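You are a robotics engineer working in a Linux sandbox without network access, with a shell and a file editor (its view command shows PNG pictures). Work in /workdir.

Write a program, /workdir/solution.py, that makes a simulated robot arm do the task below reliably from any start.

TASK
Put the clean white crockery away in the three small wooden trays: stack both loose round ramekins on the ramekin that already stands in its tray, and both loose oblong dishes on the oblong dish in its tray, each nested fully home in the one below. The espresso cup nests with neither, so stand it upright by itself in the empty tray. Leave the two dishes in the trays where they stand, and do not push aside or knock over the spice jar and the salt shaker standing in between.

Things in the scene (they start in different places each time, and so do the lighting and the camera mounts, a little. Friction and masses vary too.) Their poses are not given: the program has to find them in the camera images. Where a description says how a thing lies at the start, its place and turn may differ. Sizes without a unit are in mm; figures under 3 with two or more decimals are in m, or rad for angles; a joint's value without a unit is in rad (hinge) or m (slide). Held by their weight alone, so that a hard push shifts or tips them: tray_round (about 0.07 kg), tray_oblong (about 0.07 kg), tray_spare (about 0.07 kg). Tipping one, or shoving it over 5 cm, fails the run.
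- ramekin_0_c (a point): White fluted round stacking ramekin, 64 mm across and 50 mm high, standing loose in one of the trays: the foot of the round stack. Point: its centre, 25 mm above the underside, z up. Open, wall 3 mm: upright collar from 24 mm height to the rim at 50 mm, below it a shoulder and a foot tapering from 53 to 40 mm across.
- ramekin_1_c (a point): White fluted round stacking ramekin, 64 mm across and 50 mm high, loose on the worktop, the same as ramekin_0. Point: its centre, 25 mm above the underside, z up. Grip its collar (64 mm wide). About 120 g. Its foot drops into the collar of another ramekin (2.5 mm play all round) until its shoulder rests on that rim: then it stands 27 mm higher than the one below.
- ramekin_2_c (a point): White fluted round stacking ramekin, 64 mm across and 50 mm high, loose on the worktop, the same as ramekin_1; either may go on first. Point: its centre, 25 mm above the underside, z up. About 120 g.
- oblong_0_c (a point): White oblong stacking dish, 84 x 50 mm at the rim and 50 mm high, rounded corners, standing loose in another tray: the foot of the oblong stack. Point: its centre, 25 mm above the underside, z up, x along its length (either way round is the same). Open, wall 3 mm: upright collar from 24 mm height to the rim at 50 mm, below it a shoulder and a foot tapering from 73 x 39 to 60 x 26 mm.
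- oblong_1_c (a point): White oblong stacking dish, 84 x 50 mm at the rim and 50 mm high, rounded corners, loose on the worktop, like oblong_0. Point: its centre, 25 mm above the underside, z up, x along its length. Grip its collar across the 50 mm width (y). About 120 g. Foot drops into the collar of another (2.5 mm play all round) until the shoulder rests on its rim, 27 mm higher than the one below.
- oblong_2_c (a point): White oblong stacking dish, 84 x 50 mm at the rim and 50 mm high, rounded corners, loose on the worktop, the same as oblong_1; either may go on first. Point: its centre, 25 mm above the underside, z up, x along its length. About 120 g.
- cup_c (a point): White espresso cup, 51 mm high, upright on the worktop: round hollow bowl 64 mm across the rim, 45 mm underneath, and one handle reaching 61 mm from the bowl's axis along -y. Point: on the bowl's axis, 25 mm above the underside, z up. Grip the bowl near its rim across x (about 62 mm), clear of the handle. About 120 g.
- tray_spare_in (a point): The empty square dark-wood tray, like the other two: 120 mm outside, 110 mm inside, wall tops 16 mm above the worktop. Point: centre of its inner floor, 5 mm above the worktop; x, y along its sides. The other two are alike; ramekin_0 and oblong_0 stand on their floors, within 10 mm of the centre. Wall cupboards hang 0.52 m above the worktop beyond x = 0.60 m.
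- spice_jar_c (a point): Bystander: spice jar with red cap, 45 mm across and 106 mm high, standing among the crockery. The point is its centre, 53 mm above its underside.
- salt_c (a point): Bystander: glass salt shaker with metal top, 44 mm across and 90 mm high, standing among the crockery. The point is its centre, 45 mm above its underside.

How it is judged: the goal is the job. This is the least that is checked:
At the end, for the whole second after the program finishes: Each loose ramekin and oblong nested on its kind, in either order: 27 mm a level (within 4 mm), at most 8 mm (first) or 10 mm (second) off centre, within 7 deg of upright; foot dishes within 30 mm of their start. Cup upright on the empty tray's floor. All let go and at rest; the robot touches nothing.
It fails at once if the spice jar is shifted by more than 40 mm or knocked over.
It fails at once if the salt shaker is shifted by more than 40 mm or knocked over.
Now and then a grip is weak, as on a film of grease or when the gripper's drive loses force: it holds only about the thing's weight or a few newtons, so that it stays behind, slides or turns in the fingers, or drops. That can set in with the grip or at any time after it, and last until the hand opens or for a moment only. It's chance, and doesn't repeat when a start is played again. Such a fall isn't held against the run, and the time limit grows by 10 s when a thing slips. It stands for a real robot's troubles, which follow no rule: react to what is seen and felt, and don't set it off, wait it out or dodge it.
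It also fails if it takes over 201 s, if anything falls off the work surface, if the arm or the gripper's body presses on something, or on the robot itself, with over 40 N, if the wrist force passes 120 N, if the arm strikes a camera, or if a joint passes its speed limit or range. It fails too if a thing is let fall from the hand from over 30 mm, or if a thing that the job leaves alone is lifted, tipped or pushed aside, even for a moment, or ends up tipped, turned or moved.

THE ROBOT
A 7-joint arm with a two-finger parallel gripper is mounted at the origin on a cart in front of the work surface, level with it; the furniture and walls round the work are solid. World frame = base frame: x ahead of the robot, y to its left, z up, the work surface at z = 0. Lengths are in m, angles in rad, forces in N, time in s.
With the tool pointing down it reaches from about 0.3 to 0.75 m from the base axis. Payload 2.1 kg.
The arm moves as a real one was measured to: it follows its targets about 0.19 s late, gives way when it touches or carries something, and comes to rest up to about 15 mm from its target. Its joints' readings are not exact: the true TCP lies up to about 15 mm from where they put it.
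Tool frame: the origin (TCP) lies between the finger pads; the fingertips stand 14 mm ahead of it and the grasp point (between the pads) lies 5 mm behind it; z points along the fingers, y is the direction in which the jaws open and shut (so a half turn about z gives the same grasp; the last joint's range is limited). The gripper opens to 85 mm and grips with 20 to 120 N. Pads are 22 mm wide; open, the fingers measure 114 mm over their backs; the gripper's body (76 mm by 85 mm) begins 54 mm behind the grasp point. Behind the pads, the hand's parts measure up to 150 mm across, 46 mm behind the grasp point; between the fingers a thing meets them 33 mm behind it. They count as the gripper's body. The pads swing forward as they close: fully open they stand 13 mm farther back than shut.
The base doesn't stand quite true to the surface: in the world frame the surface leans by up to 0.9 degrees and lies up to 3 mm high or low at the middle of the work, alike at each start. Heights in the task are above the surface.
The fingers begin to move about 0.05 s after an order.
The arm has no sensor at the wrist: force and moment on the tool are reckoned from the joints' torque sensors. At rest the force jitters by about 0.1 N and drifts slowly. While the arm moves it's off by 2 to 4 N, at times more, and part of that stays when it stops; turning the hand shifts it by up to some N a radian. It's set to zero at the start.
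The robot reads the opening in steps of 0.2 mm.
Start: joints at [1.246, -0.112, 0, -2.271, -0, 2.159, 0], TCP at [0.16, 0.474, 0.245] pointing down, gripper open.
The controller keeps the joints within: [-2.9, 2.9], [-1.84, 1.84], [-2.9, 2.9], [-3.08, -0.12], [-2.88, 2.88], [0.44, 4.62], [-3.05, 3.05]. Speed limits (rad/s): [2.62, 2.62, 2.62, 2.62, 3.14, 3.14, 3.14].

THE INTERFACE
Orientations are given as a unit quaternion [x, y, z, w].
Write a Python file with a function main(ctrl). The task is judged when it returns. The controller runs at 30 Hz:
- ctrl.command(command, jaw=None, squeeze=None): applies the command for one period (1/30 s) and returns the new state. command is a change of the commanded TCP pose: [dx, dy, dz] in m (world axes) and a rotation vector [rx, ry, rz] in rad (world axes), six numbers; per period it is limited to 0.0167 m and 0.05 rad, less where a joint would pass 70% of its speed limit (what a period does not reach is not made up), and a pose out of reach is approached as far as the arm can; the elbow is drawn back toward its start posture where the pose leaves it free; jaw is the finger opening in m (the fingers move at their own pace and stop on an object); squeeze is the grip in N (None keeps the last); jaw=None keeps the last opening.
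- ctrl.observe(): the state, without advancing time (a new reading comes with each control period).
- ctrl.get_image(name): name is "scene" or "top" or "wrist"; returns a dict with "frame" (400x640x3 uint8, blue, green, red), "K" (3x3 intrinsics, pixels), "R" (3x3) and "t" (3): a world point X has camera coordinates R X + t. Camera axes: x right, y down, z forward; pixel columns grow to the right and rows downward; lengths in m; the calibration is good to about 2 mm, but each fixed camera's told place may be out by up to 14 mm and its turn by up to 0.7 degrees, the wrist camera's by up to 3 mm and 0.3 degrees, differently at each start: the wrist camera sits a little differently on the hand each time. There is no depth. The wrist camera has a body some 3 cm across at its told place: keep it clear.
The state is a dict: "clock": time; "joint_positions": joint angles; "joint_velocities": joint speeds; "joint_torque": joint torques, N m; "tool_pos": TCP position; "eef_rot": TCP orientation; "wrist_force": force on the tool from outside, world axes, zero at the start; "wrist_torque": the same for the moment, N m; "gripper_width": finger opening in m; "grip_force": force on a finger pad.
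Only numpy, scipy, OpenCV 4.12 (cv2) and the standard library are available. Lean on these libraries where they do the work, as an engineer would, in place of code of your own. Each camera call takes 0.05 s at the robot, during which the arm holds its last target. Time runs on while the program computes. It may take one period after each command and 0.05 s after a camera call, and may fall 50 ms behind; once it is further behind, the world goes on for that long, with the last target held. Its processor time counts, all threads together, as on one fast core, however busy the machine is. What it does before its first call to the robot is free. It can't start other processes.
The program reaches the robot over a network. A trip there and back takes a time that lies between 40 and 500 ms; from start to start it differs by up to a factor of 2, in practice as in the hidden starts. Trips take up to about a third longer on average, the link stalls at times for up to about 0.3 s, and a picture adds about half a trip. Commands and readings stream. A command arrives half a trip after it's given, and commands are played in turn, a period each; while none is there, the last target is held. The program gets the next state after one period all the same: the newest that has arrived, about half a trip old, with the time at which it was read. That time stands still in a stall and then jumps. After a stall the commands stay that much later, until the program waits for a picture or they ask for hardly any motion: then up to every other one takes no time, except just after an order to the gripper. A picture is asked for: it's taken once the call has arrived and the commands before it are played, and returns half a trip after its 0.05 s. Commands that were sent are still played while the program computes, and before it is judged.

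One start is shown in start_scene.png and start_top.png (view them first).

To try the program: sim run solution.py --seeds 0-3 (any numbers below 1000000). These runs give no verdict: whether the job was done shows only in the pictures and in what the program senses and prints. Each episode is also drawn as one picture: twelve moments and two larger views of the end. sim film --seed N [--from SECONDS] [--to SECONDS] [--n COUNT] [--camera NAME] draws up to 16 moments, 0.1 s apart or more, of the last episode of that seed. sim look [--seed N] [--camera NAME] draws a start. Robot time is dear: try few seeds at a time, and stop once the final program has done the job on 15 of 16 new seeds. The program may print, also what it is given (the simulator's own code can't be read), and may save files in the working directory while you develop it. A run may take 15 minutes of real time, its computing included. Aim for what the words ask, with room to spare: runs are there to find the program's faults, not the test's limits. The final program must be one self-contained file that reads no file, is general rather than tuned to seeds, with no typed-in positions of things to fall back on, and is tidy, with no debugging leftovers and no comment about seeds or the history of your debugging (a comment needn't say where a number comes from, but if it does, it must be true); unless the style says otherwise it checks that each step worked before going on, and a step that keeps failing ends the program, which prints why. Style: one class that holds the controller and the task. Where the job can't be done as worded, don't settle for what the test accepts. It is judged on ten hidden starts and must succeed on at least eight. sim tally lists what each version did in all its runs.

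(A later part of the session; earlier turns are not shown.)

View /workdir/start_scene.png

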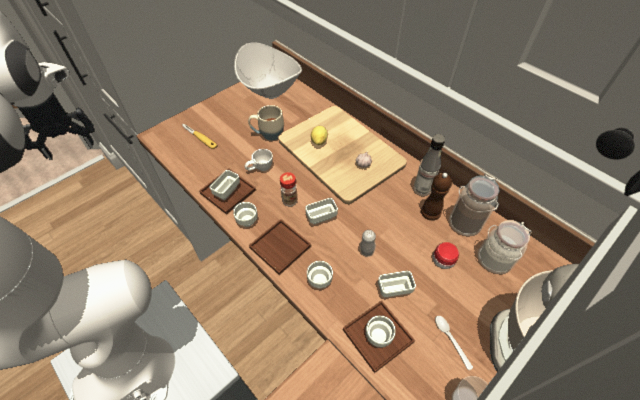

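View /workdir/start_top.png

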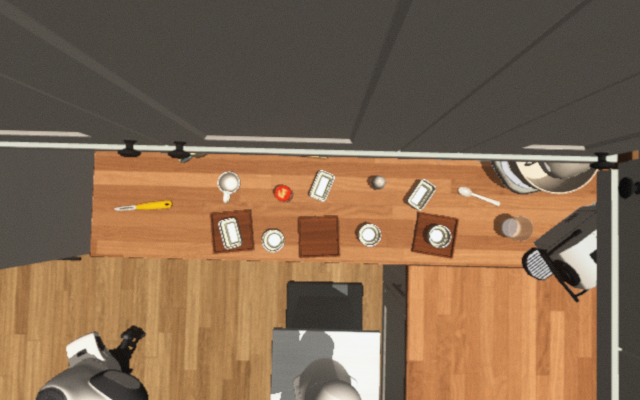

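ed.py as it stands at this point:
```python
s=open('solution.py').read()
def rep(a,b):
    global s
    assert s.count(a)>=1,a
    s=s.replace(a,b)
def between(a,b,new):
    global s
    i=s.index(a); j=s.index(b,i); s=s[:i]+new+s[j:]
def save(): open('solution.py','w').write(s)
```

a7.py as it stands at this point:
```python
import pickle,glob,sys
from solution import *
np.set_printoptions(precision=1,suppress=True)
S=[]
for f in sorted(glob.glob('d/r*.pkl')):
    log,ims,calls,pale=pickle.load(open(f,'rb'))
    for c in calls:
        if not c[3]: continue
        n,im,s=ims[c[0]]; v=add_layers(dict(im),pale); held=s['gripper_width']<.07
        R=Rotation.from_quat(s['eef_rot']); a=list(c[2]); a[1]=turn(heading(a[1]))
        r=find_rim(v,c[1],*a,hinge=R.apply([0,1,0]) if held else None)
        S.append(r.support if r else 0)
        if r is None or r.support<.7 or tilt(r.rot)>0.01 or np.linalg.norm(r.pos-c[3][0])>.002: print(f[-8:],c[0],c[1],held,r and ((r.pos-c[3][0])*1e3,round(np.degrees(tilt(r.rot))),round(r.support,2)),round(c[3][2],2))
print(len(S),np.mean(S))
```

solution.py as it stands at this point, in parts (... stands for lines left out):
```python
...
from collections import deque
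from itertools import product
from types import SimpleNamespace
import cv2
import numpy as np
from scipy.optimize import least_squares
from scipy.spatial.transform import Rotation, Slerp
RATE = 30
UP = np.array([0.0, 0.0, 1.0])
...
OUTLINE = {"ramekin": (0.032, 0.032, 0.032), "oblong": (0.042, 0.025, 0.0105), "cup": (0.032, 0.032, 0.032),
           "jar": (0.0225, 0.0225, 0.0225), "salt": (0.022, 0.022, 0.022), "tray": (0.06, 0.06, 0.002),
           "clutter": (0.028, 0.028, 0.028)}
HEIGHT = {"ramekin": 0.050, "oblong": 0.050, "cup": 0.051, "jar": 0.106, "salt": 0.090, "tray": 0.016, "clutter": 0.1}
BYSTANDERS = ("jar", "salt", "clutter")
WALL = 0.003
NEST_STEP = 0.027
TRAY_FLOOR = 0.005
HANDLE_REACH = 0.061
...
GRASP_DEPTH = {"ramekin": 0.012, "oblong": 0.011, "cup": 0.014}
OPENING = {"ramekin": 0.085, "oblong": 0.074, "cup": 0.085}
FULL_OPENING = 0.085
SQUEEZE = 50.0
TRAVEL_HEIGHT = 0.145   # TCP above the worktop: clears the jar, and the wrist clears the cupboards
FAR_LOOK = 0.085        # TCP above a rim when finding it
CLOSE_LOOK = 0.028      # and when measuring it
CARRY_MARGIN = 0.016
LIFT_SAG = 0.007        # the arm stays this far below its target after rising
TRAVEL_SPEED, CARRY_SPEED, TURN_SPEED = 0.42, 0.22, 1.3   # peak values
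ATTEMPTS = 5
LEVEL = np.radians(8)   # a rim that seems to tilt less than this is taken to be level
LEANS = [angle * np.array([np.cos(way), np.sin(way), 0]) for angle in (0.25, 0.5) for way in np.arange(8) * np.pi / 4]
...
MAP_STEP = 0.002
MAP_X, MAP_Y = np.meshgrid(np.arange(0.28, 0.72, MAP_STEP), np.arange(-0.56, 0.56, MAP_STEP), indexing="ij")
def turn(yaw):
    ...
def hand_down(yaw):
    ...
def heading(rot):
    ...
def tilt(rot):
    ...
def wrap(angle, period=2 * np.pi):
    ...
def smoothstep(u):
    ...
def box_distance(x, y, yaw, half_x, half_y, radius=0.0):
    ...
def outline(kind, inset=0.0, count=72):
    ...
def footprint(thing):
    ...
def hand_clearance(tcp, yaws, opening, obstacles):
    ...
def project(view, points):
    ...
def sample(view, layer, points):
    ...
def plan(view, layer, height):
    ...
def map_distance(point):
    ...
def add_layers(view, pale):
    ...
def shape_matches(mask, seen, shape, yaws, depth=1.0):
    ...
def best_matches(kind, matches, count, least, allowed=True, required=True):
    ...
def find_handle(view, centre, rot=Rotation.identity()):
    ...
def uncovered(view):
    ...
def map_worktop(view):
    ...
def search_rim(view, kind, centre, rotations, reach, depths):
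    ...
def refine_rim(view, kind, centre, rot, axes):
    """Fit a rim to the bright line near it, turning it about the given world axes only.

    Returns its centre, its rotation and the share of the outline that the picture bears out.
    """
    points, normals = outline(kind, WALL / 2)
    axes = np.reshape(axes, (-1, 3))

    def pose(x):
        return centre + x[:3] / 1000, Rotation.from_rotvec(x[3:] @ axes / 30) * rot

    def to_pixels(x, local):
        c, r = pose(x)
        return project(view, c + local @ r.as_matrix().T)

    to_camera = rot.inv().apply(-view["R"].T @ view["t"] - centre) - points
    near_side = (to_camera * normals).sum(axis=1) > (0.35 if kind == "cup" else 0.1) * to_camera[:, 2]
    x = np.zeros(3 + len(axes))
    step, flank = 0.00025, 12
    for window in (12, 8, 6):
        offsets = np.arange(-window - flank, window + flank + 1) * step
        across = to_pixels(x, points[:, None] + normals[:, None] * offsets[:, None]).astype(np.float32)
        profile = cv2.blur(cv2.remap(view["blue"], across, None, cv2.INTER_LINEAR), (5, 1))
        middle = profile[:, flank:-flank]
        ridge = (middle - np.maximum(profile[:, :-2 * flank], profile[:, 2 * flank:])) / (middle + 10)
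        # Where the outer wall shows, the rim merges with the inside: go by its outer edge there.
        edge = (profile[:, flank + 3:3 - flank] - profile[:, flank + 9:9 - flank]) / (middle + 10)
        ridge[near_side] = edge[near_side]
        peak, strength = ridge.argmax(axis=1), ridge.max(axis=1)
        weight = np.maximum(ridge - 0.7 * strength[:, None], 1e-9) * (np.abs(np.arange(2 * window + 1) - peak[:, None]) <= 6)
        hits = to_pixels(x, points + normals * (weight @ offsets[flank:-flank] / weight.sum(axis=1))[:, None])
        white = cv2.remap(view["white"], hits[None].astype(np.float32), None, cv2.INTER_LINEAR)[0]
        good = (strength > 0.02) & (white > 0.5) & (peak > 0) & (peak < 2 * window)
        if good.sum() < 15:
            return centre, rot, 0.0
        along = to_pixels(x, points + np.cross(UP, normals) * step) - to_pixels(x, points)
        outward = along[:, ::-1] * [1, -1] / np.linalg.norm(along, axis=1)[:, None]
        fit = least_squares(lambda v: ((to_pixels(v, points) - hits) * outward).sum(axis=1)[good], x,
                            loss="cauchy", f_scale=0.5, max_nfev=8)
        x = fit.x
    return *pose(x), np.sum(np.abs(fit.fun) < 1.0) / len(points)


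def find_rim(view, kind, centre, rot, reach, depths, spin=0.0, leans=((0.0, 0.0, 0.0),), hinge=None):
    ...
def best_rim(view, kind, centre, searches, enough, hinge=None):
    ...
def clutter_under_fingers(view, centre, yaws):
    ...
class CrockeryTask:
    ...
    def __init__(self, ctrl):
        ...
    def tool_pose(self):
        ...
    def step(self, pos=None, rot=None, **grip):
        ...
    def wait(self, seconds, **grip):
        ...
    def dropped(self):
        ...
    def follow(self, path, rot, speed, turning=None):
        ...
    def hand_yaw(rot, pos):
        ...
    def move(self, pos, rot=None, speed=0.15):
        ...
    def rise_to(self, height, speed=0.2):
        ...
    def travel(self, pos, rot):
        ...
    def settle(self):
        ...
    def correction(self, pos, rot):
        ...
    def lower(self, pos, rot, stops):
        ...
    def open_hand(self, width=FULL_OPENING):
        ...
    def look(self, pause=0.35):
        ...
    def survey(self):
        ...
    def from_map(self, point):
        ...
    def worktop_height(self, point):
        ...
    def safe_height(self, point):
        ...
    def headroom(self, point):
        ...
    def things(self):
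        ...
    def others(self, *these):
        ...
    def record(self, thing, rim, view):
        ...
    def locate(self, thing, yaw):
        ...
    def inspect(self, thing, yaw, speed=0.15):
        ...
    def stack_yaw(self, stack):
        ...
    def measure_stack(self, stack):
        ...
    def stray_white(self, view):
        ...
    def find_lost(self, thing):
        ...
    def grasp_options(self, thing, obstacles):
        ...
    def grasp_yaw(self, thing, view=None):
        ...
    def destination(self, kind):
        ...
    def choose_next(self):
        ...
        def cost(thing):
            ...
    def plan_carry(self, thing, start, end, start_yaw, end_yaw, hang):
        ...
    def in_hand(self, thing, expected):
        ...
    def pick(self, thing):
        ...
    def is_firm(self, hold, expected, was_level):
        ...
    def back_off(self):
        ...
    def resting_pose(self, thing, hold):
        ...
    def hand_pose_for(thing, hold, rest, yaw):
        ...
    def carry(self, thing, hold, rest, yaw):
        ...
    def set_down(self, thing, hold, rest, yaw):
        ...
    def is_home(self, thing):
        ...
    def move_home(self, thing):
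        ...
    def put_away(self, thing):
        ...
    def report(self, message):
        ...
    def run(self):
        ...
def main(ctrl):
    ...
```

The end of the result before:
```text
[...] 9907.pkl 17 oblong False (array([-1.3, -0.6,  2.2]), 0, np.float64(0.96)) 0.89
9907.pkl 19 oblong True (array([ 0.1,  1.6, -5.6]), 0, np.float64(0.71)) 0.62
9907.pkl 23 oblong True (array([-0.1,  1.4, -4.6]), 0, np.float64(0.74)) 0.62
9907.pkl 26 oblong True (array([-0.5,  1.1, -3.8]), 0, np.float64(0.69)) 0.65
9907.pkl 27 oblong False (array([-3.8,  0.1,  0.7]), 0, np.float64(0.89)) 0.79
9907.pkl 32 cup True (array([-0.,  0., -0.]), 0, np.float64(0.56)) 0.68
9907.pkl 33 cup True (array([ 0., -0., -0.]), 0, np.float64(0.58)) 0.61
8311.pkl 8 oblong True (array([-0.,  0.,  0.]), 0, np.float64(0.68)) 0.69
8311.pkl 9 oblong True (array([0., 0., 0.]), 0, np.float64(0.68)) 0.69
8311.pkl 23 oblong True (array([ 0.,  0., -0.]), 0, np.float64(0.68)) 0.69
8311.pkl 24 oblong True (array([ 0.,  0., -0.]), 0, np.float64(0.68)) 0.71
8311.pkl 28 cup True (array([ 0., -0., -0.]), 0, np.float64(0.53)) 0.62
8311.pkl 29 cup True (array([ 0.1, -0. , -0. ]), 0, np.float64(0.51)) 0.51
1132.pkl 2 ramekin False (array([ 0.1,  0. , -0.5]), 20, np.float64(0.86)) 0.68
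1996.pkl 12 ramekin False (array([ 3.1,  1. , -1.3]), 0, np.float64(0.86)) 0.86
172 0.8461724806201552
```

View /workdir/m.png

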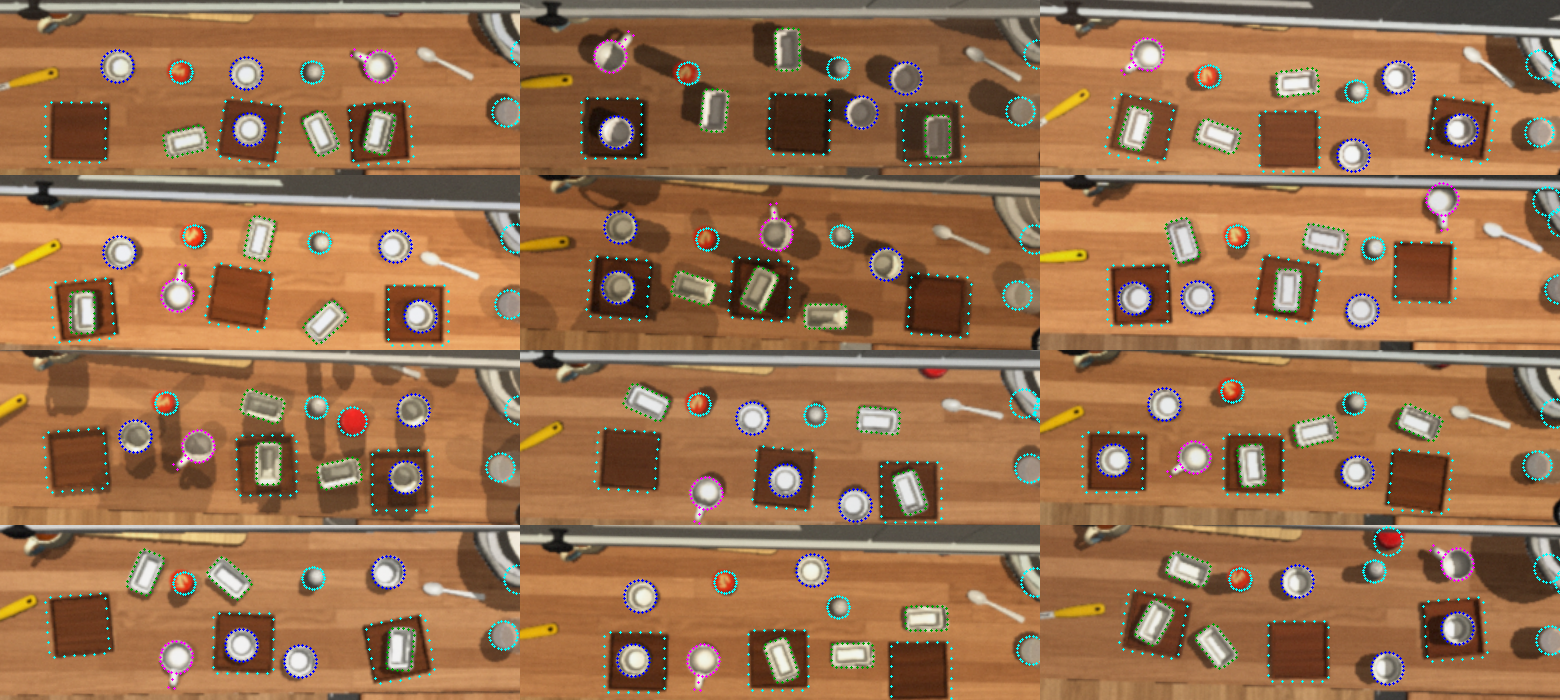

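```bash
cd /workdir; python3 - <<'E'
from ed import *
rep('(0.35 if kind == "cup" else 0.1)','(0.35 if kind == "cup" else 0.16)')
rep('''        ridge[near_side] = edge[near_side]
''','''        edge *= cv2.remap(view["white"], across, None, cv2.INTER_LINEAR)[:, 2 * flank:] > 0.5
        ridge[near_side] = edge[near_side]
''')
rep('''    return *pose(x), np.sum(np.abs(fit.fun) < 1.0) / len(points)''','''    tolerance = 0.0008 * view["K"][0, 0] / (view["R"] @ centre + view["t"])[2]
    return *pose(x), np.sum(np.abs(fit.fun) < tolerance) / len(points)''')
save()
E
python3 a7.py; python3 - <<'E'
import pickle
from solution import *
out=[]
for f,i in (('222131132',2),('222181996',12),('222088311',29),('220826415',20),('220826415',10),('220785762',20)):
    log,ims,calls,pale=pickle.load(open(f'd/r{f}.pkl','rb'))
    im=add_layers(dict(ims[i][1]),pale);k=3; c=[c for c in calls if c[0]==i][0]; a=list(c[2]); a[1]=turn(heading(a[1]))
    r=find_rim(im,c[1],*a)
    o=cv2.resize(cv2.convertScaleAbs(im['frame'],alpha=1.5),None,fx=k,fy=k,interpolation=cv2.INTER_CUBIC)
    for p in project(im,r.pos+r.rot.apply(outline(c[1],.0015,36)[0])): cv2.circle(o,tuple(((p+.5)*k).astype(int)),1,(0,0,255),-1)
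    out.append(o[150*k:340*k,245*k:415*k])
cv2.imwrite('m.png',np.vstack([np.hstack(out[:3]),np.hstack(out[3:])]))
E
```

View /workdir/m.png

```text
0983.pkl 2 ramekin False (array([-0.9, -0.4,  1.9]), 0, np.float64(0.88)) 0.85
0983.pkl 13 cup True (array([-0., -0.,  0.]), 0, np.float64(0.57)) 0.61
0983.pkl 14 cup True (array([-0., -0.,  0.]), 0, np.float64(0.68)) 0.86
0983.pkl 20 oblong False (array([-1.2, -2.6, -0.7]), 0, np.float64(0.82)) 0.92
2521.pkl 3 ramekin False (array([-1.3, -0.1,  2.3]), 0, np.float64(0.88)) 0.82
2521.pkl 20 ramekin False (array([-1.2, -0.1,  2.2]), 0, np.float64(0.86)) 0.88
5762.pkl 23 oblong True (array([ 0. ,  1.7, -1. ]), 0, np.float64(0.69)) 0.9
6415.pkl 6 oblong True (array([ 0.1,  0.5, -0.2]), 0, np.float64(0.69)) 0.78
6415.pkl 10 cup True (array([-0. ,  0. ,  0.1]), 0, np.float64(0.67)) 0.79
6415.pkl 17 ramekin False (array([-1.7,  0.2,  3.2]), 0, np.float64(0.82)) 0.86
9907.pkl 3 ramekin False (array([-1.3, -0.2,  2.4]), 0, np.float64(0.86)) 0.85
9907.pkl 8 oblong False (array([0., 0., 0.]), 0, np.float64(0.68)) 0.92
9907.pkl 9 ramekin False (array([-1.4, -0.1,  3.1]), 0, np.float64(0.79)) 0.81
9907.pkl 19 oblong True (array([ 0.1,  1.6, -5.6]), 0, np.float64(0.75)) 0.62
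9907.pkl 23 oblong True (array([-0.1,  1.4, -4.7]), 0, np.float64(0.76)) 0.62
9907.pkl 26 oblong True (array([-0.5,  1.1, -3.7]), 0, np.float64(0.76)) 0.65
9907.pkl 27 oblong False (array([-0. , -0. ,  0.1]), 0, np.float64(0.6)) 0.79
9907.pkl 32 cup True (array([-0.,  0., -0.]), 0, np.float64(0.68)) 0.68
9907.pkl 33 cup True (array([ 0., -0., -0.]), 0, np.float64(0.68)) 0.61
8311.pkl 9 oblong True (array([0., 0., 0.]), 0, np.float64(0.69)) 0.69
8311.pkl 10 oblong False (array([ 1.6,  0. , -1.7]), 0, np.float64(0.89)) 0.93
8311.pkl 25 oblong False (array([ 1.8, -0. , -1.9]), 0, np.float64(0.92)) 0.93
8311.pkl 28 cup True (array([ 0., -0., -0.]), 0, np.float64(0.69)) 0.62
8311.pkl 29 cup True (array([ 0.1, -0. , -0. ]), 0, np.float64(0.67)) 0.51
1132.pkl 2 ramekin False (array([ 4.8,  1.6, -5.1]), 0, np.float64(0.74)) 0.68
1996.pkl 12 ramekin False (array([ 3.1,  1. , -1.4]), 0, np.float64(0.86)) 0.86
172 0.8598998708010336
```

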